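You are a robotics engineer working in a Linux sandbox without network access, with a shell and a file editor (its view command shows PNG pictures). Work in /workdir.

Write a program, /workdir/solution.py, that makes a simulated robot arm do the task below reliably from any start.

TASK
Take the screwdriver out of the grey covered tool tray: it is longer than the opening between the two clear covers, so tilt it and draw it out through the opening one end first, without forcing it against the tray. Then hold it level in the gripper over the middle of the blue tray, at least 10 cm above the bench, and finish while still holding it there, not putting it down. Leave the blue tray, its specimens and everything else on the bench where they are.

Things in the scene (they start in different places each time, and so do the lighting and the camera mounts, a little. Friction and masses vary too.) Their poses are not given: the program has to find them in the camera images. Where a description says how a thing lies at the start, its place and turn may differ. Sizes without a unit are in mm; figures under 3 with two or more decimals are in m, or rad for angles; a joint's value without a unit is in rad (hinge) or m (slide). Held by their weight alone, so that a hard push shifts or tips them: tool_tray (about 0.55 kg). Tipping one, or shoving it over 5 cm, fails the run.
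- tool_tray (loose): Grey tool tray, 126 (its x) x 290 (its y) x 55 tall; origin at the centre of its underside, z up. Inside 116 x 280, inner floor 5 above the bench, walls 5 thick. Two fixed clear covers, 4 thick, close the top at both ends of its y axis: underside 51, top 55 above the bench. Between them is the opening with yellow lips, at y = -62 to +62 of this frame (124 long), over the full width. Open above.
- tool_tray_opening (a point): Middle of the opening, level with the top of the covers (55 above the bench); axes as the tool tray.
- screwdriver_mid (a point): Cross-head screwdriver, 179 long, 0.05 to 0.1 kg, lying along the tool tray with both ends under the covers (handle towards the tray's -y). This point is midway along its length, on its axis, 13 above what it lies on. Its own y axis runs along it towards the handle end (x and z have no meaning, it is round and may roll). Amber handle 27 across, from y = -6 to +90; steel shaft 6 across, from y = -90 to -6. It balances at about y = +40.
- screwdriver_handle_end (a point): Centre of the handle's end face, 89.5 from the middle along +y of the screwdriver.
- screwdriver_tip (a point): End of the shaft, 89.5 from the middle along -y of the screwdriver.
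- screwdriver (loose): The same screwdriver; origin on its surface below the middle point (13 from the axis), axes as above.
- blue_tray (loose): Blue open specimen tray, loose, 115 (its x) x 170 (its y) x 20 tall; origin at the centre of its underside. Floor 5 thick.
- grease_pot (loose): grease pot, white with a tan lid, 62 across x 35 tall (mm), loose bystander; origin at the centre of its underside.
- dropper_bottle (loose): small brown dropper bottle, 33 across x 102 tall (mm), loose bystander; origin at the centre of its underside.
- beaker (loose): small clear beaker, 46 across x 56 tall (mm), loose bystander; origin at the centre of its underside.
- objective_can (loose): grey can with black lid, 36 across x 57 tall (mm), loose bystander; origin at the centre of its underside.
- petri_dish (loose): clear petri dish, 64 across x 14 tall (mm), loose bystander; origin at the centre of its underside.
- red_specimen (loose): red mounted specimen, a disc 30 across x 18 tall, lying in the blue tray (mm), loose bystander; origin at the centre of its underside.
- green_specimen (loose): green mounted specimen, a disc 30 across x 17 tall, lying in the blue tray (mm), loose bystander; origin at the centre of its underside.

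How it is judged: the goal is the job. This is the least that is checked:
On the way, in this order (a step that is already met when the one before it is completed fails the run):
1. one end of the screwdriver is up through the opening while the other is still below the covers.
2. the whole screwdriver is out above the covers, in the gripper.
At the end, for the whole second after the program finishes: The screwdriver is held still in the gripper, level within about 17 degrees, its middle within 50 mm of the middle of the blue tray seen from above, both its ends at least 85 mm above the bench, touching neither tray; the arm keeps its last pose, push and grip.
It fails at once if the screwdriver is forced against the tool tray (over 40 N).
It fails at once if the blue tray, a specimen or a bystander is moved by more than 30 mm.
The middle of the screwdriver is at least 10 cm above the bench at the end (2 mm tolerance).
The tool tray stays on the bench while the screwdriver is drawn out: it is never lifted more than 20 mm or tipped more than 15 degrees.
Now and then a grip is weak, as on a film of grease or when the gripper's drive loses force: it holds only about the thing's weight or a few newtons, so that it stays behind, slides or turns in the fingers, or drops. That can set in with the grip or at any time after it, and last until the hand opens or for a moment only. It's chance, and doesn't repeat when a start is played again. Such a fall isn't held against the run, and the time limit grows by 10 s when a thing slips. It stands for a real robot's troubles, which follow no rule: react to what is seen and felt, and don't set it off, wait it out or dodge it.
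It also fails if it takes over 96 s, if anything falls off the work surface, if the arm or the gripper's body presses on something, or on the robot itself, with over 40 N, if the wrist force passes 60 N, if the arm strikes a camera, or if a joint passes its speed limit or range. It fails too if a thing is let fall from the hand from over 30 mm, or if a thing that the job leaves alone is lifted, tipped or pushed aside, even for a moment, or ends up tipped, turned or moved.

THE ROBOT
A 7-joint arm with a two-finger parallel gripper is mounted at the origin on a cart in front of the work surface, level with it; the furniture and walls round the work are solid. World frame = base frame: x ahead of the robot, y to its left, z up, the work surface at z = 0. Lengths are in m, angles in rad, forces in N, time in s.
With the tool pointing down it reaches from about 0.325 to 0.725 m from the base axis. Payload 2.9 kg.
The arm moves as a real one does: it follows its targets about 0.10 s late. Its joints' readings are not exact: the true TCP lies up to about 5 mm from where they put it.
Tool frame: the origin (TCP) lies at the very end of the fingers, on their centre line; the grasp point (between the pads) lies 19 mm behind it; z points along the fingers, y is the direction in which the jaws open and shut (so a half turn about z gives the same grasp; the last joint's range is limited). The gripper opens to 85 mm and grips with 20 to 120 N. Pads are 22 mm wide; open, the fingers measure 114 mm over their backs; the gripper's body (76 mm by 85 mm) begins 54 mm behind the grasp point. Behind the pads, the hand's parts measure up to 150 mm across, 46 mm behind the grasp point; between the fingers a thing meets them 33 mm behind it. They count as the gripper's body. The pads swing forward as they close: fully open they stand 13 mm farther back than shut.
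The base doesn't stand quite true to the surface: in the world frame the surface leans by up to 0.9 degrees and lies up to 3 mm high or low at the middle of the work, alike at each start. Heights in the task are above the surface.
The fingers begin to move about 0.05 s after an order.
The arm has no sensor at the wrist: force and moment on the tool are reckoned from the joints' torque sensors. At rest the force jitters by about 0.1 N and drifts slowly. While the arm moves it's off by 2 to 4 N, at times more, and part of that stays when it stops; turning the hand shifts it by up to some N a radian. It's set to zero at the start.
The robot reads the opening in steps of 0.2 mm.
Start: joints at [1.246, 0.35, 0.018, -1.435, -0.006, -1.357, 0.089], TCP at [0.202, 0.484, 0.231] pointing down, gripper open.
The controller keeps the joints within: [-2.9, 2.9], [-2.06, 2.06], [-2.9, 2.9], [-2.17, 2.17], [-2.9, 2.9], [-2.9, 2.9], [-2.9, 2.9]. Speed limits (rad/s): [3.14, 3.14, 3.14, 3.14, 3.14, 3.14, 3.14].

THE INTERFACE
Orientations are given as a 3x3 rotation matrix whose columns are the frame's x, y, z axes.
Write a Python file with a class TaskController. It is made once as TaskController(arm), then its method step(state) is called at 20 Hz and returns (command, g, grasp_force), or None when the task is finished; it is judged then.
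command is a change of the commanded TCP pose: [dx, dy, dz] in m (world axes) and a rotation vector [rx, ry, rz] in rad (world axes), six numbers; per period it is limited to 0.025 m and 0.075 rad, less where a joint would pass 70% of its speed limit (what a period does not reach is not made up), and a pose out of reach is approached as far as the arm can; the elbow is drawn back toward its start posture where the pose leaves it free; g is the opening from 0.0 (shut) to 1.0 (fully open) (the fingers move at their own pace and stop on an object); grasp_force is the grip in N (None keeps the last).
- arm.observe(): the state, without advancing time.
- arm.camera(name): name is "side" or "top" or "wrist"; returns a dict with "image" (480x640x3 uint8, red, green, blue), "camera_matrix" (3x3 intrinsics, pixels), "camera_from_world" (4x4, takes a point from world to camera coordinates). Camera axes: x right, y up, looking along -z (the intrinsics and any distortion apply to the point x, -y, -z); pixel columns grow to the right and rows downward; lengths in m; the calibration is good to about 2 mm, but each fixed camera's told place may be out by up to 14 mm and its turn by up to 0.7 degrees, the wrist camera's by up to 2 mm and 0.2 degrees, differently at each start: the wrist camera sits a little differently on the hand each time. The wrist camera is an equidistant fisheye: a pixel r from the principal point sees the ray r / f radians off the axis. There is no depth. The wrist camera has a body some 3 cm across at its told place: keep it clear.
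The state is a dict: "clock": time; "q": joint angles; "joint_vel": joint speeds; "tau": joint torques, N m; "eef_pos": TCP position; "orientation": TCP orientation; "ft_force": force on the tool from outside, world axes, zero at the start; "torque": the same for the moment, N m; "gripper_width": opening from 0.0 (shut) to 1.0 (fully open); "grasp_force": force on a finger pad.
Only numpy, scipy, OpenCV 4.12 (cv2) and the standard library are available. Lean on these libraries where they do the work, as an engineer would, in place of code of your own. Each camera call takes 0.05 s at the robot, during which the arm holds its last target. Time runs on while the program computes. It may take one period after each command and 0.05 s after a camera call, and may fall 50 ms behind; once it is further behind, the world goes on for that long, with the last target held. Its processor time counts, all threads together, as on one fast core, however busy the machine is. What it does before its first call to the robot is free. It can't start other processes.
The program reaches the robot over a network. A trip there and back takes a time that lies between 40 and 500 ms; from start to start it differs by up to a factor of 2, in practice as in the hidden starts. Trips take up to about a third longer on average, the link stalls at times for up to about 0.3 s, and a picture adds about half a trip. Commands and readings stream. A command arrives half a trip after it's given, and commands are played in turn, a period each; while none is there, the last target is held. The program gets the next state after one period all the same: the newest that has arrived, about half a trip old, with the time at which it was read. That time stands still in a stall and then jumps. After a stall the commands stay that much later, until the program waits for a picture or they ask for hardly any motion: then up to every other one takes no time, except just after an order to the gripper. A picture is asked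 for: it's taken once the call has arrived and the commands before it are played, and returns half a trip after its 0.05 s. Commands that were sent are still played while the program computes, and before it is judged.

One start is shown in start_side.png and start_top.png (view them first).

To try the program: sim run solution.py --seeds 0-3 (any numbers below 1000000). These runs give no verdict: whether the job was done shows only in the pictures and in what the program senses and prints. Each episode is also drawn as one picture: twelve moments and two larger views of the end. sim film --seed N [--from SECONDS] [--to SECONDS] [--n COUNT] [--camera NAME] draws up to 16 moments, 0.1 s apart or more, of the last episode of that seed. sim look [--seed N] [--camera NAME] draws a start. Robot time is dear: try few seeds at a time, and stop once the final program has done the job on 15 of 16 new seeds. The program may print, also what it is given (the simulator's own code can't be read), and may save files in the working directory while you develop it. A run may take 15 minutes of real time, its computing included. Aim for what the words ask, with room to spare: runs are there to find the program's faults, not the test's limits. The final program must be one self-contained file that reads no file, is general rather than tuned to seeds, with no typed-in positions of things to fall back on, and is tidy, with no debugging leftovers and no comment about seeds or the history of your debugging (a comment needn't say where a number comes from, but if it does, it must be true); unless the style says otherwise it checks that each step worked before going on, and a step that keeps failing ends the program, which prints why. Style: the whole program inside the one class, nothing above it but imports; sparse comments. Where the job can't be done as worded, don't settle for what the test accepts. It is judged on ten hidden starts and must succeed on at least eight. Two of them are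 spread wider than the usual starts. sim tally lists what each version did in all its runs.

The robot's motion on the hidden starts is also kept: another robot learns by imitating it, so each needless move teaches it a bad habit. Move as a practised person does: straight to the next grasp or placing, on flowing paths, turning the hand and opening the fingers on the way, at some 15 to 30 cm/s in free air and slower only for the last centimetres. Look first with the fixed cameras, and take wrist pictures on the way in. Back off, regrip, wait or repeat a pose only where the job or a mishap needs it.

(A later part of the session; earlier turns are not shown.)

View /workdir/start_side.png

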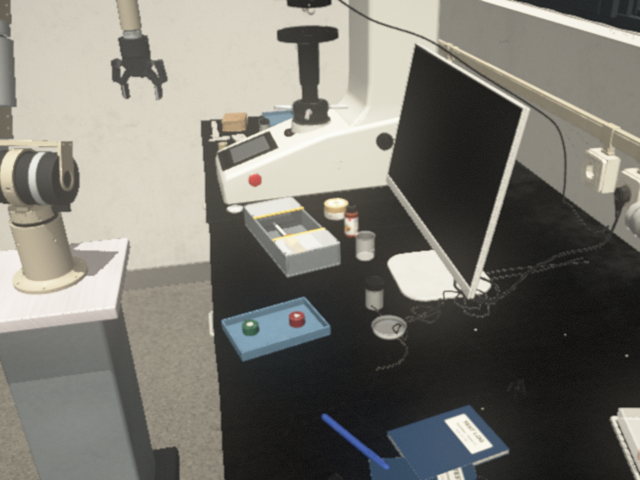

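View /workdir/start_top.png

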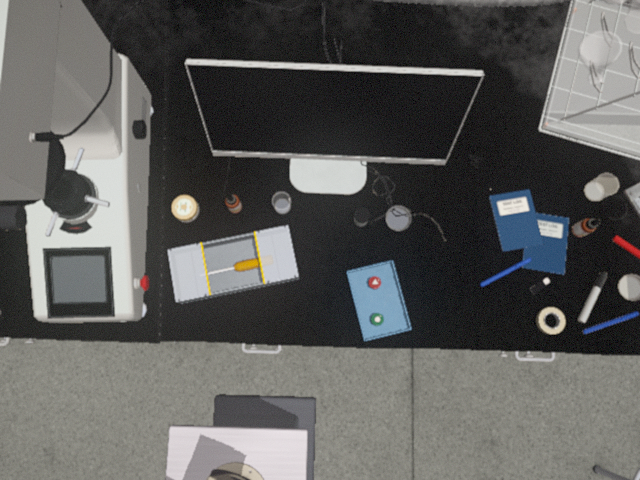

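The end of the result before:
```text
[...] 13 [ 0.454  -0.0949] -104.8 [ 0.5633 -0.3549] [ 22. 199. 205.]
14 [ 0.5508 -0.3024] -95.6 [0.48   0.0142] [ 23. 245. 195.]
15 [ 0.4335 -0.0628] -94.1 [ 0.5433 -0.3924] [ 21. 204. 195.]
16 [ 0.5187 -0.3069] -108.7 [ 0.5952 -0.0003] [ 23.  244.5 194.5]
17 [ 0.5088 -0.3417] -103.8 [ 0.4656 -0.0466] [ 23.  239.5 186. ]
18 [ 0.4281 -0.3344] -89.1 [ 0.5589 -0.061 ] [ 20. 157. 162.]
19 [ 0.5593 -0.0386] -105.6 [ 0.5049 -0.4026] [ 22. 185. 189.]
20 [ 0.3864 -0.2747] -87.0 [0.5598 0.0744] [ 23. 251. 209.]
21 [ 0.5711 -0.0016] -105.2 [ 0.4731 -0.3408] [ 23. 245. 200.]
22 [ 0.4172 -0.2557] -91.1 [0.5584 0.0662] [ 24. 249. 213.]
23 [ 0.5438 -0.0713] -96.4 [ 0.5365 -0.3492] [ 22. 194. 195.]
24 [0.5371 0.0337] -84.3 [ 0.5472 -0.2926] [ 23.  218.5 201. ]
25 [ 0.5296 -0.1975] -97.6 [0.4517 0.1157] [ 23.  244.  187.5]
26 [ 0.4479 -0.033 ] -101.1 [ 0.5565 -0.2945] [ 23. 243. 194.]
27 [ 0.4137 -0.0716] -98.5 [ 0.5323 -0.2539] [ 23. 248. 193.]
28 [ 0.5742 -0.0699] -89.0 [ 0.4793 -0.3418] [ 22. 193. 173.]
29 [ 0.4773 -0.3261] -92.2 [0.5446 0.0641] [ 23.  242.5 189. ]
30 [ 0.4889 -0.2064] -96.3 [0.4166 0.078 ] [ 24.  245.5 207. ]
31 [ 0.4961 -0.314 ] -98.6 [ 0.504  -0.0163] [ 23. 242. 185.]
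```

```bash
cd /workdir; python3 mkdev.py; sim run dev.py --seeds 0,2,3,4
```

```text
seed 0: ran (43.81 s, 0.33 s of it while the program computed)
  peaks (forces smoothed over 0.04 s; joint_speed as a share of its limit): {'wrist_N': 20.85, 'joint_speed': 0.32}
  printed:
      t4.4 lip 1 [ 0.4717 -0.1025 -0.0003  4.4522 -0.    ] d [ 0.0006 -0.0005 -0.0003  0.0206 -0.    ] q0.98 8ms
      t4.4 hdl 1 [ 0.4778 -0.1003  0.0177  4.4932 -0.    ] d [ 0.0002  0.0004 -0.     -0.0013 -0.    ] q1.00 8ms
    Attempt 1, 6.8 s: the hand met something
    Laying down ended early: the hand met something
      t9.4 hdl 1 [ 0.4609 -0.1538  0.0169  1.331   0.1397] d [-0.0005 -0.0042 -0.0128  0.0051  0.1397] q0.71 8ms
      t9.4 hdl 1 [ 0.4609 -0.1537  0.017   1.3309  0.1392] d [ 0.0003 -0.0009 -0.0127  0.0051  0.1392] q0.71 7ms
      t9.4 hdl 1 [ 0.4812 -0.0731  0.0162  4.4669 -0.01  ] d [ 0.0006 -0.0004 -0.0135 -0.0005 -0.01  ] q1.00 7ms
      t9.4 hdl 1 [ 0.4812 -0.0731  0.0163  4.467  -0.0114] d [-0.0003 -0.0036 -0.0134 -0.0004 -0.0114] q1.00 7ms
      t11.0 hdl 2 [ 0.4608 -0.1542  0.0158  1.3253  0.1052] d [-0.0021 -0.0039 -0.0139 -0.0024  0.1052] q0.68 12ms
      t11.0 hdl 2 [ 0.4608 -0.1542  0.0158  1.3253  0.1058] d [-0.0013 -0.0006 -0.0139 -0.0024  0.1058] q0.68 11ms
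      t11.0 hdl 2 [ 0.4811 -0.0728  0.0199  4.4675 -0.0489] d [-0.0008  0.0007 -0.0098 -0.0018 -0.0489] q1.00 11ms
      t11.0 hdl 2 [ 0.4811 -0.0728  0.0199  4.4675 -0.049 ] d [-0.0016 -0.0026 -0.0098 -0.0018 -0.049 ] q1.00 11ms
      t11.0 lip 1 [ 0.4719 -0.1028 -0.0002  4.4533 -0.    ] d [ 0.0001 -0.0004  0.0002  0.0012 -0.    ] q0.99 3ms
      t14.4 hdl 1 [ 0.0364 -0.001   0.0112  3.1619  0.251 ] d [-0.0036 -0.001   0.0027  0.0203  0.251 ] q0.87 7ms
    Attempt 2, 14.4 s: the screwdriver slipped as it was slid along
      t17.6 hdl 1 [ 0.4585 -0.1466  0.0167  1.3023  0.1183] d [-0.0009 -0.0046 -0.0131  0.0024  0.1183] q0.75 7ms
      t17.6 hdl 1 [ 0.4585 -0.1466  0.0167  1.3023  0.1186] d [-0.0001 -0.0018 -0.0131  0.0024  0.1186] q0.75 7ms
      t17.6 hdl 1 [ 0.481  -0.0666  0.0146  4.4411  0.004 ] d [ 0.0003 -0.0013 -0.0153 -0.0004  0.004 ] q1.00 3ms
      t17.6 hdl 1 [ 0.481  -0.0665  0.0147  4.4411  0.0021] d [-0.0005 -0.0041 -0.0151 -0.0003  0.0021] q1.00 4ms
      t19.2 hdl 2 [ 0.4584 -0.1468  0.0158  1.2977  0.1006] d [-0.0022 -0.0039 -0.014  -0.0017  0.1006] q0.71 11ms
      t19.2 hdl 2 [ 0.4584 -0.1468  0.0158  1.2978  0.1007] d [-0.0013 -0.0008 -0.014  -0.0016  0.1007] q0.71 11ms
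      t19.2 hdl 2 [ 0.481  -0.0659  0.0194  4.4406 -0.0418] d [-0.0009  0.0006 -0.0104 -0.0004 -0.0418] q0.99 11ms
      t19.2 hdl 2 [ 0.481  -0.0659  0.0194  4.4406 -0.0422] d [-0.0017 -0.0025 -0.0104 -0.0004 -0.0422] q0.99 11ms
      t19.2 lip 1 [ 0.4716 -0.1026 -0.0005  4.4525  0.    ] d [-0.0001 -0.0004 -0.0004 -0.0008  0.    ] q0.98 4ms
      t22.5 hdl 1 [0.0389 0.0006 0.0013 3.1135 0.1875] d [-0.0011  0.0006 -0.0072 -0.0281  0.1875] q0.99 11ms
    Attempt 3, 22.5 s: the screwdriver slipped as it was slid along
      t25.7 hdl 1 [ 0.4624 -0.1507  0.0183  1.3197  0.1635] d [-0.0006 -0.0041 -0.0112  0.006   0.1635] q0.78 4ms
      t25.7 hdl 1 [ 0.4624 -0.1506  0.0183  1.3197  0.165 ] d [ 0.0001 -0.0013 -0.0112  0.006   0.165 ] q0.78 8ms
      t25.7 hdl 1 [ 0.4836 -0.071   0.0175  4.4564 -0.0324] d [ 0.0004 -0.0014 -0.012   0.0011 -0.0324] q0.99 7ms
      t25.7 hdl 1 [ 0.4836 -0.071   0.0176  4.4565 -0.0334] d [-0.0004 -0.0041 -0.0119  0.0012 -0.0334] q0.99 8ms
      t27.4 hdl 2 [ 0.4621 -0.1518  0.0155  1.3102  0.103 ] d [-0.0022 -0.0041 -0.014  -0.0031  0.103 ] q0.66 11ms
      t27.4 hdl 2 [ 0.4621 -0.1518  0.0155  1.3102  0.103 ] d [-0.0014 -0.001  -0.014  -0.0031  0.103 ] q0.66 7ms
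      t27.4 hdl 2 [ 0.4836 -0.0706  0.0193  4.4544 -0.0439] d [-0.0009  0.0005 -0.0102 -0.0004 -0.0439] q0.99 8ms
      t27.4 hdl 2 [ 0.4836 -0.0706  0.0193  4.4544 -0.0439] d [-0.0017 -0.0026 -0.0102 -0.0004 -0.0439] q0.99 8ms
      t27.4 lip 1 [ 0.4715 -0.1026 -0.0002  4.4528  0.    ] d [-0.0001 -0.0001  0.0003  0.0003  0.    ] q1.00 3ms
      t30.9 hdl 1 [ 0.0422 -0.0002  0.0139  3.1753  0.2932] d [ 0.0022 -0.0002  0.0054  0.0337  0.2932] q0.87 7ms
    Attempt 4, 30.9 s: the screwdriver slipped as it was slid along
      t34.7 hdl 1 [ 0.4612 -0.1482  0.0177  1.3124  0.1545] d [-0.0006 -0.0047 -0.0121  0.0077  0.1545] q0.83 4ms
      t34.7 hdl 1 [ 0.4612 -0.1481  0.0177  1.3124  0.1546] d [ 0.0003 -0.0013 -0.0121  0.0077  0.1546] q0.82 7ms
      t34.7 hdl 1 [ 0.483  -0.0684  0.0164  4.447  -0.0205] d [ 0.0004 -0.0012 -0.0134  0.0007 -0.0205] q1.00 8ms
      t34.7 hdl 1 [ 0.483  -0.0684  0.0164  4.447  -0.0211] d [-0.0005 -0.0046 -0.0133  0.0007 -0.0211] q1.00 7ms
      t36.3 hdl 2 [ 0.4608 -0.1489  0.0159  1.3024  0.1081] d [-0.0021 -0.0041 -0.0139 -0.0009  0.1081] q0.71 11ms
      t36.3 hdl 2 [ 0.4608 -0.1489  0.0159  1.3025  0.1082] d [-0.0011 -0.0005 -0.0138 -0.0008  0.1082] q0.71 12ms
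      t36.3 hdl 2 [ 0.483  -0.0678  0.0204  4.4451 -0.053 ] d [-0.0007  0.001  -0.0094  0.0002 -0.053 ] q0.99 7ms
      t36.3 hdl 2 [ 0.483  -0.0678  0.0204  4.4451 -0.0538] d [-0.0017 -0.0027 -0.0094  0.0002 -0.0538] q0.99 11ms
      t36.3 lip 1 [ 0.4715 -0.103  -0.0003  4.4538 -0.    ] d [-0.0003 -0.0002 -0.      0.001  -0.    ] q0.98 4ms
      t39.6 hdl 1 [ 0.0417 -0.0001  0.0109  3.1648  0.2362] d [ 0.0017 -0.0001  0.0024  0.0232  0.2362] q0.84 8ms
    Attempt 5, 39.6 s: the screwdriver slipped as it was slid along
    Stopping: the job failed 5 times.
      width 0.287 0.494 force 0.0 qmax [1.24 0.57 0.38 1.87 0.32 1.36 1.82] blue [ 0.5931 -0.3975 -0.0003]
seed 2: ran (41.88 s, 0.47 s of it while the program computed)
  peaks (forces smoothed over 0.04 s; joint_speed as a share of its limit): {'wrist_N': 20.1, 'joint_speed': 0.28}
  printed:
      t3.9 lip 1 [ 0.4423 -0.0119  0.0001  4.4919 -0.    ] d [ 0.0005 -0.0003  0.0001  0.0078 -0.    ] q0.99 7ms
      t3.9 hdl 1 [ 0.4438 -0.0123  0.0181  4.4856 -0.0001] d [ 0.0001  0.0006 -0.      0.0006 -0.0001] q1.00 3ms
    Attempt 1, 6.3 s: the hand met something
    Laying down ended early: the hand met something
      t8.8 hdl 1 [ 0.4316 -0.0629  0.0174  1.3537  0.1085] d [-0.0004 -0.0042 -0.0127  0.0041  0.1085] q0.71 7ms
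      t8.8 hdl 1 [ 0.4316 -0.0629  0.0174  1.3537  0.1082] d [ 0.     -0.0022 -0.0128  0.0041  0.1082] q0.71 8ms
      t8.8 hdl 1 [0.4502 0.0181 0.0085 4.4864 0.0988] d [ 0.0006 -0.0016 -0.0216 -0.0049  0.0988] q0.99 3ms
      t8.8 hdl 1 [0.4502 0.0182 0.0085 4.4864 0.0988] d [ 0.0001 -0.0036 -0.0216 -0.0049  0.0988] q0.99 8ms
      t10.4 hdl 2 [ 0.4316 -0.0632  0.0166  1.3488  0.0603] d [-0.0021 -0.0039 -0.0135  0.0005  0.0603] q0.70 11ms
      t10.4 hdl 2 [ 0.4316 -0.0632  0.0166  1.3487  0.0614] d [-0.0014 -0.001  -0.0135  0.0004  0.0614] q0.69 11ms
      t10.4 hdl 2 [0.45   0.019  0.0159 4.4908 0.0114] d [-0.0012  0.0007 -0.0142  0.0008  0.0114] q0.99 11ms
      t10.4 hdl 2 [0.45   0.019  0.0159 4.4908 0.0114] d [-0.0018 -0.0022 -0.0142  0.0008  0.0114] q0.99 9ms
      t10.4 lip 1 [ 0.4418 -0.012   0.0001  4.4918 -0.    ] d [-0.0002 -0.0001 -0.     -0.     -0.    ] q0.99 7ms
      t13.7 hdl 1 [ 0.0406 -0.0002  0.0148  3.1628  0.1903] d [ 0.0006 -0.0002  0.0063  0.0212  0.1903] q0.88 7ms
    Attempt 2, 13.7 s: the screwdriver slipped as it was slid along
      t16.8 hdl 1 [ 0.4353 -0.0563  0.0183  1.3589  0.099 ] d [-0.0002 -0.0038 -0.0118  0.0039  0.099 ] q0.74 8ms
      t16.8 hdl 1 [ 0.4353 -0.0562  0.0183  1.3588  0.0985] d [ 0.0002 -0.0018 -0.0118  0.0038  0.0985] q0.73 7ms
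      t16.8 hdl 1 [0.4537 0.025  0.0096 4.4907 0.0994] d [ 0.001  -0.0012 -0.0205 -0.0059  0.0994] q1.00 7ms
      t16.8 hdl 1 [0.4537 0.025  0.0094 4.4905 0.1017] d [ 0.0005 -0.0031 -0.0207 -0.006   0.1017] q1.00 11ms
      t18.4 hdl 2 [ 0.4354 -0.0566  0.0173  1.3571  0.0733] d [-0.0019 -0.0035 -0.0128 -0.0012  0.0733] q0.71 11ms
      t18.4 hdl 2 [ 0.4354 -0.0565  0.0173  1.3571  0.0732] d [-0.0013 -0.0007 -0.0128 -0.0012  0.0732] q0.70 11ms
      t18.4 hdl 2 [ 0.4532  0.0258  0.0186  4.4985 -0.0119] d [-0.0009  0.001  -0.0115 -0.0014 -0.0119] q0.99 8ms
      t18.4 hdl 2 [ 0.4532  0.0258  0.0186  4.4985 -0.012 ] d [-0.0015 -0.0018 -0.0115 -0.0014 -0.012 ] q0.99 8ms
      t18.4 lip 1 [ 0.442  -0.0119  0.0002  4.4917 -0.    ] d [-0.0001 -0.0002  0.0001 -0.0002 -0.    ] q0.99 3ms
      t21.8 hdl 1 [ 0.0399 -0.0009  0.0064  3.1073  0.1903] d [-0.0001 -0.0009 -0.0021 -0.0342  0.1903] q0.93 11ms
    Attempt 3, 21.8 s: the screwdriver slipped as it was slid along
      t24.9 hdl 1 [ 0.4338 -0.0558  0.0175  1.3532  0.079 ] d [-0.0003 -0.0045 -0.0127  0.0044  0.079 ] q0.70 4ms
      t24.9 hdl 1 [ 0.4338 -0.0558  0.0175  1.3531  0.0791] d [ 0.0002 -0.002  -0.0127  0.0043  0.0791] q0.70 3ms
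      t24.9 hdl 1 [0.4526 0.0256 0.0095 4.484  0.097 ] d [ 0.0009 -0.0011 -0.0207 -0.0064  0.097 ] q1.00 7ms
      t24.9 hdl 1 [0.4526 0.0256 0.0095 4.484  0.0972] d [ 0.0003 -0.0036 -0.0207 -0.0064  0.0972] q1.00 8ms
      t26.5 hdl 2 [ 0.4337 -0.0559  0.0171  1.3489  0.0591] d [-0.002  -0.0038 -0.0131  0.0007  0.0591] q0.70 12ms
      t26.5 hdl 2 [ 0.4337 -0.0559  0.0171  1.349   0.0591] d [-0.0013 -0.001  -0.0131  0.0008  0.0591] q0.70 12ms
      t26.5 hdl 2 [0.4523 0.0263 0.0172 4.4898 0.0048] d [-0.001   0.0007 -0.013   0.      0.0048] q0.99 8ms
      t26.5 hdl 2 [0.4523 0.0263 0.0172 4.4898 0.0047] d [-0.0016 -0.002  -0.013   0.      0.0047] q0.99 11ms
      t26.5 lip 1 [ 0.4421 -0.0119  0.0004  4.4929 -0.    ] d [ 0.0001 -0.0003  0.0002  0.0013 -0.    ] q0.99 6ms
      t29.8 hdl 1 [ 0.0404 -0.0004  0.0075 -3.1783  0.1895] d [ 0.0004 -0.0004 -0.001  -0.0367  0.1895] q0.92 7ms
    Attempt 4, 29.8 s: the screwdriver slipped as it was slid along
      t32.9 hdl 1 [ 0.4371 -0.0591  0.0173  1.3565  0.0873] d [-0.0002 -0.0046 -0.0131  0.0054  0.0873] q0.72 7ms
      t32.9 hdl 1 [ 0.4371 -0.059   0.0174  1.3566  0.089 ] d [ 0.0004 -0.0021 -0.013   0.0054  0.089 ] q0.72 7ms
      t32.9 hdl 1 [0.4558 0.0221 0.0106 4.4867 0.0697] d [ 0.0011 -0.0014 -0.0197 -0.006   0.0697] q1.00 7ms
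      t32.9 hdl 1 [0.4558 0.0221 0.0106 4.4867 0.0697] d [ 0.0006 -0.0039 -0.0197 -0.006   0.0697] q1.00 8ms
      t34.4 hdl 2 [ 0.4371 -0.0593  0.0169  1.3515  0.0592] d [-0.002  -0.0034 -0.0134 -0.      0.0592] q0.68 11ms
      t34.4 hdl 2 [ 0.4371 -0.0592  0.017   1.3516  0.0578] d [-0.0014 -0.001  -0.0134  0.0001  0.0578] q0.68 14ms
      t34.4 hdl 2 [ 0.4554  0.023   0.0179  4.4922 -0.008 ] d [-0.001   0.0006 -0.0125 -0.0009 -0.008 ] q0.99 11ms
      t34.4 hdl 2 [ 0.4554  0.023   0.0179  4.4922 -0.008 ] d [-0.0015 -0.0017 -0.0125 -0.0009 -0.008 ] q0.99 12ms
      t34.4 lip 1 [ 0.4424 -0.012   0.0002  4.4924 -0.    ] d [ 0.0003 -0.0003 -0.0002 -0.0005 -0.    ] q0.98 3ms
      t37.7 hdl 1 [ 0.0396 -0.0015  0.0049  3.1057  0.1901] d [-0.0004 -0.0015 -0.0036 -0.0359  0.1901] q0.94 11ms
    Attempt 5, 37.7 s: the screwdriver slipped as it was slid along
    Stopping: the job failed 5 times.
      width 0.287 0.494 force 0.0 qmax [1.24 0.49 0.35 1.97 0.27 1.36 1.61] blue [ 0.5716 -0.3661  0.0001]
seed 3: ran (56.13 s, 0.33 s of it while the program computed)
  peaks (forces smoothed over 0.04 s; joint_speed as a share of its limit): {'wrist_N': 16.28, 'joint_speed': 0.34}
  printed:
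      t4.8 lip 1 [ 0.4433 -0.3594 -0.0024  4.7674 -0.    ] d [ 0.0004 -0.0003 -0.0024  0.0086 -0.    ] q0.99 7ms
      t4.8 hdl 1 [ 0.4391 -0.3621  0.0156  4.7597 -0.    ] d [-0.      0.0005 -0.      0.0001 -0.    ] q0.89 5ms
      t8.3 hdl 1 [ 0.0314 -0.0002  0.0102 -3.1251 -0.1259] d [-0.0016 -0.0002  0.0017  0.0165 -0.1259] q0.81 7ms
    Attempt 1, 8.3 s: the screwdriver slipped as it was slid along
      t11.1 hdl 1 [ 0.446  -0.4056  0.0189  1.6219  0.1621] d [ 0.0006 -0.0022 -0.0087  0.0086  0.1621] q0.74 7ms
      t11.1 hdl 1 [ 0.446  -0.4057  0.0189  1.6218  0.1605] d [ 0.0005 -0.0012 -0.0087  0.0085  0.1605] q0.74 3ms
      t11.1 hdl 1 [ 0.4426 -0.323   0.0175  4.7551 -0.0214] d [ 0.0007 -0.0009 -0.0101  0.0002 -0.0214] q0.97 7ms
      t11.1 hdl 1 [ 0.4426 -0.323   0.0175  4.7551 -0.0214] d [ 0.0008 -0.0019 -0.0101  0.0002 -0.0214] q0.97 7ms
      t12.4 hdl 2 [ 0.4462 -0.4073  0.0153  1.6103  0.0655] d [-0.0008 -0.0045 -0.0123 -0.0003  0.0655] q0.62 11ms
      t12.4 hdl 2 [ 0.4462 -0.4073  0.0153  1.6104  0.0668] d [-0.0009 -0.0012 -0.0123 -0.0002  0.0668] q0.62 11ms
      t12.4 hdl 2 [ 0.4427 -0.3231  0.0163  4.7535 -0.0134] d [-0.0011  0.0006 -0.0113  0.0013 -0.0134] q0.99 7ms
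      t12.4 hdl 2 [ 0.4427 -0.3231  0.0164  4.7535 -0.0137] d [-0.0009 -0.0027 -0.0113  0.0013 -0.0137] q0.99 7ms
      t12.4 lip 1 [ 0.4434 -0.3595 -0.003   4.767  -0.    ] d [-0.0002 -0.0001 -0.0006 -0.0004 -0.    ] q0.98 7ms
      t15.4 hdl 1 [0.0415 0.0001 0.0086 3.1583 0.1788] d [0.0015 0.0001 0.0001 0.0167 0.1788] q0.91 7ms
    Attempt 2, 15.4 s: the screwdriver slipped as it was slid along
      t18.2 hdl 1 [ 0.4463 -0.402   0.016   1.6341  0.1482] d [ 0.0006 -0.0037 -0.0111  0.0045  0.1482] q0.68 4ms
      t18.2 hdl 1 [ 0.4463 -0.402   0.016   1.634   0.149 ] d [ 0.0004 -0.0012 -0.011   0.0044  0.149 ] q0.68 4ms
      t18.2 hdl 1 [ 0.4416 -0.319   0.0146  4.7705 -0.0065] d [ 0.0006 -0.0005 -0.0124 -0.0006 -0.0065] q0.98 4ms
      t18.2 hdl 1 [ 0.4416 -0.319   0.0146  4.7705 -0.0068] d [ 0.0007 -0.003  -0.0124 -0.0006 -0.0068] q0.98 4ms
      t19.5 hdl 2 [ 0.4463 -0.403   0.014   1.6269  0.0944] d [-0.0006 -0.0043 -0.013  -0.0007  0.0944] q0.67 12ms
      t19.5 hdl 2 [ 0.4463 -0.403   0.014   1.6269  0.0945] d [-0.0008 -0.0013 -0.013  -0.0007  0.0945] q0.67 11ms
      t19.5 hdl 2 [ 0.4415 -0.3189  0.0163  4.7697 -0.023 ] d [-0.001   0.0003 -0.0108  0.0005 -0.023 ] q0.99 10ms
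      t19.5 hdl 2 [ 0.4415 -0.3189  0.0163  4.7697 -0.0235] d [-0.0008 -0.0027 -0.0107  0.0005 -0.0235] q0.99 8ms
      t19.5 lip 1 [ 0.4436 -0.3594 -0.0026  4.769  -0.    ] d [ 0.0002  0.      0.0003  0.002  -0.    ] q0.97 3ms
      t22.5 hdl 1 [ 0.0426  0.0008  0.0056 -3.1616  0.0998] d [ 0.0026  0.0008 -0.0029 -0.02    0.0998] q0.96 8ms
      t26.4 hdl 1 [ 0.0404 -0.0003  0.0141  3.1664  0.2446] d [-0.0023 -0.001   0.0085  0.0448  0.1447] q0.87 11ms
      t27.6 hdl 1 [ 0.0305  0.0042  0.0228 -3.1313  0.25  ] d [-0.0098  0.0045  0.0087 -0.0145  0.0055] q0.81 7ms
      t28.6 hdl 1 [ 0.0431 -0.0006  0.0266 -3.1077  0.1934] d [ 0.0125 -0.0048  0.0038  0.0237 -0.0566] q0.78 15ms
      t28.6 hdl 1 [ 0.0374 -0.0009  0.0042 -3.1352 -0.1734] d [ 0.0069 -0.0051 -0.0185 -0.0039  0.0766] q0.82 12ms
    Attempt 3, 29.7 s: the screwdriver does not stay level in the fingers
      t34.5 hdl 1 [0.4176 0.0172 0.0305 1.6378 0.2721] d [-0.0003  0.001   0.0031  0.0109  0.2721] q0.73 10ms
      t34.5 hdl 1 [0.4176 0.0172 0.0305 1.6378 0.272 ] d [-0.0004  0.0016  0.0032  0.0109  0.272 ] q0.73 7ms
      t34.5 hdl 1 [ 0.4126  0.099   0.0426  4.778  -0.1964] d [-0.0007  0.001   0.0152  0.0096 -0.1964] q0.94 11ms
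      t34.5 hdl 1 [ 0.4126  0.099   0.0426  4.778  -0.1964] d [-0.0007  0.0004  0.0152  0.0096 -0.1964] q0.94 7ms
      t35.7 hdl 2 [0.4186 0.0138 0.0225 1.6253 0.0731] d [-0.0009 -0.0018 -0.0049 -0.0035  0.0731] q0.58 12ms
      t35.7 hdl 2 [0.4186 0.0138 0.0225 1.6253 0.0731] d [-0.0009 -0.001  -0.0049 -0.0035  0.0731] q0.58 11ms
      t35.7 hdl 2 [ 0.4139  0.0981  0.0238  4.7704 -0.019 ] d [-0.0008  0.001  -0.0035  0.     -0.019 ] q0.78 11ms
      t35.7 hdl 2 [ 0.4139  0.0982  0.0238  4.7704 -0.0184] d [-0.0008  0.0002 -0.0036  0.0001 -0.0184] q0.78 10ms
      t40.1 hdl 1 [ 0.0296  0.002   0.003  -3.1301 -0.1323] d [-0.0104  0.002  -0.0055  0.0114 -0.1323] q0.78 11ms
      t40.1 hdl 1 [ 0.0296  0.002   0.003  -3.1299 -0.1338] d [-0.0104  0.002  -0.0055  0.0116  0.3662] q0.78 7ms
      t40.1 hdl 1 [ 0.0296  0.002   0.0029 -3.1304 -0.1292] d [-0.0104  0.002  -0.0056  0.0112 -0.6292] q0.78 14ms
    Attempt 4, 40.1 s: the screwdriver does not stay level in the fingers
      t44.8 hdl 1 [0.4212 0.0099 0.03   1.6476 0.241 ] d [-0.0003  0.0014  0.0027  0.0095  0.241 ] q0.74 7ms
      t44.8 hdl 1 [0.4212 0.0099 0.03   1.6476 0.241 ] d [-0.0003  0.0016  0.0027  0.0095  0.241 ] q0.74 3ms
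      t44.8 hdl 1 [ 0.4153  0.0921  0.0404  4.7884 -0.1701] d [-0.0007  0.0014  0.013   0.0086 -0.1701] q0.94 7ms
      t44.8 hdl 1 [ 0.4153  0.0921  0.0404  4.7884 -0.1701] d [-0.0007  0.0013  0.013   0.0086 -0.1701] q0.94 7ms
      t46.1 hdl 2 [0.4223 0.0062 0.022  1.6367 0.054 ] d [-0.0007 -0.0023 -0.0053 -0.0008  0.054 ] q0.58 11ms
      t46.1 hdl 2 [0.4223 0.0063 0.022  1.6367 0.0544] d [-0.0008 -0.001  -0.0053 -0.0007  0.0544] q0.58 11ms
      t46.1 hdl 2 [0.4166 0.0907 0.0215 4.7802 0.0144] d [-0.001   0.0012 -0.0058  0.0012  0.0144] q0.79 12ms
      t46.1 hdl 2 [0.4166 0.0907 0.0215 4.7801 0.015 ] d [-0.0009 -0.0001 -0.0059  0.0011  0.015 ] q0.79 16ms
      t50.4 hdl 1 [ 0.0326  0.0003 -0.0037  3.1241  0.0428] d [-0.0074  0.0003 -0.0122 -0.0175  0.0428] q0.95 7ms
    Attempt 5, 50.4 s: the screwdriver does not stay level in the fingers
    Stopping: the job failed 5 times.
      width 0.272 0.494 force 0.0 qmax [1.24 0.74 0.52 2.03 0.28 1.36 2.38] blue [ 0.515  -0.0683 -0.0024]
seed 4: ran (55.8 s, 0.49 s of it while the program computed)
  peaks (forces smoothed over 0.04 s; joint_speed as a share of its limit): {'wrist_N': 19.05, 'joint_speed': 0.3}
  printed:
      t3.9 lip 1 [ 0.4949 -0.1116 -0.0018  4.4897 -0.    ] d [ 0.0003 -0.0005 -0.0018  0.0191 -0.    ] q0.99 3ms
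      t3.9 hdl 1 [ 0.4966 -0.1067  0.0162  4.4802 -0.0002] d [ 0.0002  0.0004 -0.     -0.0015 -0.0002] q1.00 4ms
    Attempt 1, 6.2 s: the hand met something
    Laying down ended early: the hand met something
      t8.9 hdl 1 [ 0.4831 -0.1667  0.0122  1.3545  0.1015] d [-0.0007 -0.0059 -0.016   0.0028  0.1015] q0.75 7ms
      t8.9 hdl 1 [ 0.4831 -0.1666  0.0124  1.3544  0.1017] d [ 0.0001 -0.002  -0.0159  0.0028  0.1017] q0.74 7ms
      t8.9 hdl 1 [ 0.5017 -0.0851  0.0055  4.4893  0.088 ] d [ 0.0008 -0.001  -0.0227 -0.0039  0.088 ] q1.00 11ms
      t8.9 hdl 1 [ 0.5017 -0.0851  0.0055  4.4893  0.0881] d [-0.0001 -0.0048 -0.0227 -0.0039  0.0881] q1.00 12ms
      t10.2 hdl 2 [ 0.4829 -0.1664  0.0127  1.3498  0.0973] d [-0.0022 -0.0047 -0.0156 -0.0014  0.0973] q0.70 11ms
      t10.2 hdl 2 [ 0.483  -0.1664  0.0127  1.3497  0.1003] d [-0.0013 -0.0006 -0.0155 -0.0014  0.1003] q0.70 11ms
      t10.2 hdl 2 [ 0.5013 -0.0844  0.0161  4.4922 -0.0378] d [-0.0009  0.0009 -0.0122 -0.0006 -0.0378] q1.00 12ms
      t10.2 hdl 2 [ 0.5013 -0.0844  0.0161  4.4921 -0.0384] d [-0.0018 -0.0032 -0.0121 -0.0006 -0.0384] q1.00 7ms
      t10.2 lip 1 [ 0.4946 -0.1118 -0.0022  4.4904  0.    ] d [-0.0005 -0.0001 -0.0004  0.0007  0.    ] q0.99 3ms
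      t13.3 hdl 1 [ 0.0365 -0.0001  0.0107  3.1458 -0.0607] d [-0.0035 -0.0001  0.0022  0.0042 -0.0607] q0.90 7ms
      t17.1 hdl 1 [ 0.0274  0.0087  0.013  -3.1412 -0.0489] d [-0.009   0.0087  0.0023 -0.0038  0.0118] q0.85 11ms
      t18.1 hdl 1 [ 0.0381  0.0001  0.0104 -3.1361  0.0445] d [ 0.0107 -0.0086 -0.0026  0.005   0.0934] q0.90 11ms
      t19.3 hdl 1 [ 0.027   0.0048  0.0117 -3.1514  0.0357] d [-0.0111  0.0047  0.0012 -0.0153 -0.0088] q0.91 11ms
    Attempt 2, 19.8 s: the screwdriver does not stay level in the fingers
      t24.2 hdl 1 [ 0.4028 -0.4655  0.0224  1.3614  0.293 ] d [-0.0001 -0.0014 -0.0055  0.0133  0.293 ] q0.77 8ms
      t24.2 hdl 1 [ 0.4028 -0.4655  0.0225  1.3614  0.2931] d [ 0.0007  0.0023 -0.0054  0.0133  0.2931] q0.77 7ms
      t24.2 hdl 1 [ 0.4201 -0.3861  0.0386  4.5001 -0.2292] d [-0.0002  0.0012  0.0107  0.0104 -0.2292] q0.96 8ms
      t24.2 hdl 1 [ 0.4201 -0.3861  0.0385  4.5001 -0.2285] d [-0.001  -0.0024  0.0107  0.0104 -0.2285] q0.96 7ms
      t25.5 hdl 2 [ 0.4024 -0.4701  0.0134  1.347   0.1029] d [-0.0023 -0.0041 -0.0145  0.      0.1029] q0.60 12ms
      t25.5 hdl 2 [ 0.4024 -0.4701  0.0134  1.347   0.1037] d [-0.0015 -0.0005 -0.0145  0.      0.1037] q0.60 11ms
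      t25.5 hdl 2 [ 0.4212 -0.3879  0.0186  4.4875 -0.0551] d [-0.001   0.0013 -0.0092 -0.001  -0.0551] q0.73 7ms
      t25.5 hdl 2 [ 0.4212 -0.3879  0.0186  4.4874 -0.0558] d [-0.0019 -0.0024 -0.0092 -0.0011 -0.0558] q0.73 11ms
      t29.8 hdl 1 [ 0.0365  0.0005 -0.0011 -3.1288  0.0282] d [-0.0035  0.0005 -0.0096  0.0128  0.0282] q0.98 7ms
    Attempt 3, 29.8 s: the screwdriver does not stay level in the fingers
      t34.3 hdl 1 [ 0.3976 -0.474   0.0236  1.3606  0.304 ] d [-0.     -0.0005 -0.0042  0.0125  0.304 ] q0.79 7ms
      t34.3 hdl 1 [ 0.3976 -0.474   0.0236  1.3606  0.3041] d [ 0.0008  0.003  -0.0042  0.0125  0.3041] q0.79 8ms
      t34.3 hdl 1 [ 0.415  -0.3951  0.0376  4.4993 -0.2185] d [-0.0001  0.0014  0.0097  0.0096 -0.2185] q0.95 7ms
      t34.3 hdl 1 [ 0.415  -0.3951  0.0376  4.4994 -0.2177] d [-0.0009 -0.0021  0.0097  0.0097 -0.2177] q0.95 4ms
      t35.5 hdl 2 [ 0.3973 -0.4792  0.0132  1.3488  0.1091] d [-0.0025 -0.0045 -0.0147 -0.0021  0.1091] q0.66 12ms
      t35.5 hdl 2 [ 0.3973 -0.4792  0.0132  1.3485  0.1098] d [-0.0016 -0.0003 -0.0147 -0.0024  0.1098] q0.66 12ms
      t35.5 hdl 2 [ 0.4159 -0.397   0.0187  4.4895 -0.058 ] d [-0.001   0.0014 -0.0091 -0.003  -0.058 ] q0.76 11ms
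      t35.5 hdl 2 [ 0.4159 -0.397   0.0188  4.4895 -0.059 ] d [-0.0019 -0.0028 -0.0091 -0.003  -0.059 ] q0.76 11ms
      t40.0 hdl 1 [ 0.0415  0.0009  0.0191 -3.1128  0.2008] d [0.0015 0.0009 0.0106 0.0288 0.2008] q0.75 16ms
      t40.0 hdl 1 [ 0.0349  0.0005 -0.0086 -3.1372 -0.076 ] d [-0.0051  0.0005 -0.0171  0.0044  0.424 ] q0.82 16ms
    Attempt 4, 40.0 s: the screwdriver does not stay level in the fingers
      t44.5 hdl 1 [ 0.3974 -0.4732  0.0231  1.3582  0.3022] d [-0.0002 -0.0014 -0.0047  0.012   0.3022] q0.79 11ms
      t44.5 hdl 1 [ 0.3974 -0.4733  0.0232  1.3583  0.3011] d [ 0.0007  0.0026 -0.0046  0.0121  0.3011] q0.79 7ms
      t44.5 hdl 1 [ 0.4149 -0.3942  0.0382  4.4982 -0.2259] d [-0.0002  0.0013  0.0103  0.0104 -0.2259] q0.91 7ms
      t44.5 hdl 1 [ 0.4149 -0.3941  0.0382  4.4981 -0.2253] d [-0.0011 -0.0027  0.0103  0.0104 -0.2253] q0.91 7ms
      t45.8 hdl 2 [ 0.3972 -0.4782  0.0132  1.346   0.101 ] d [-0.0025 -0.0046 -0.0146 -0.0012  0.101 ] q0.56 11ms
      t45.8 hdl 2 [ 0.3972 -0.4782  0.0132  1.3463  0.1024] d [-0.0015 -0.0004 -0.0146 -0.001   0.1024] q0.56 15ms
      t45.8 hdl 2 [ 0.416  -0.3959  0.0184  4.4869 -0.0514] d [-0.001   0.0014 -0.0094 -0.002  -0.0514] q0.71 11ms
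      t45.8 hdl 2 [ 0.416  -0.3959  0.0185  4.4867 -0.0533] d [-0.002  -0.0028 -0.0094 -0.0021 -0.0533] q0.72 8ms
      t50.1 hdl 1 [0.041  0.0009 0.0165 3.1697 0.1988] d [0.001  0.0009 0.008  0.0281 0.1988] q0.76 23ms
      t50.1 hdl 1 [ 0.0349  0.0005 -0.0097  3.1456 -0.0716] d [-0.0051  0.0005 -0.0182  0.004   0.4284] q0.82 15ms
    Attempt 5, 50.1 s: the screwdriver does not stay level in the fingers
    Stopping: the job failed 5 times.
      width 0.281 0.494 force 0.0 qmax [1.24 0.91 0.37 1.87 0.41 1.48 2.11] blue [ 0.585  -0.3963 -0.0018]
seed 0 drawn, picture: /workdir/pics/film_7_0.png
seed 2 drawn, picture: /workdir/pics/film_7_2.png
seed 3 drawn, picture: /workdir/pics/film_7_3.png
seed 4 drawn, picture: /workdir/pics/film_7_4.png
4 run
```

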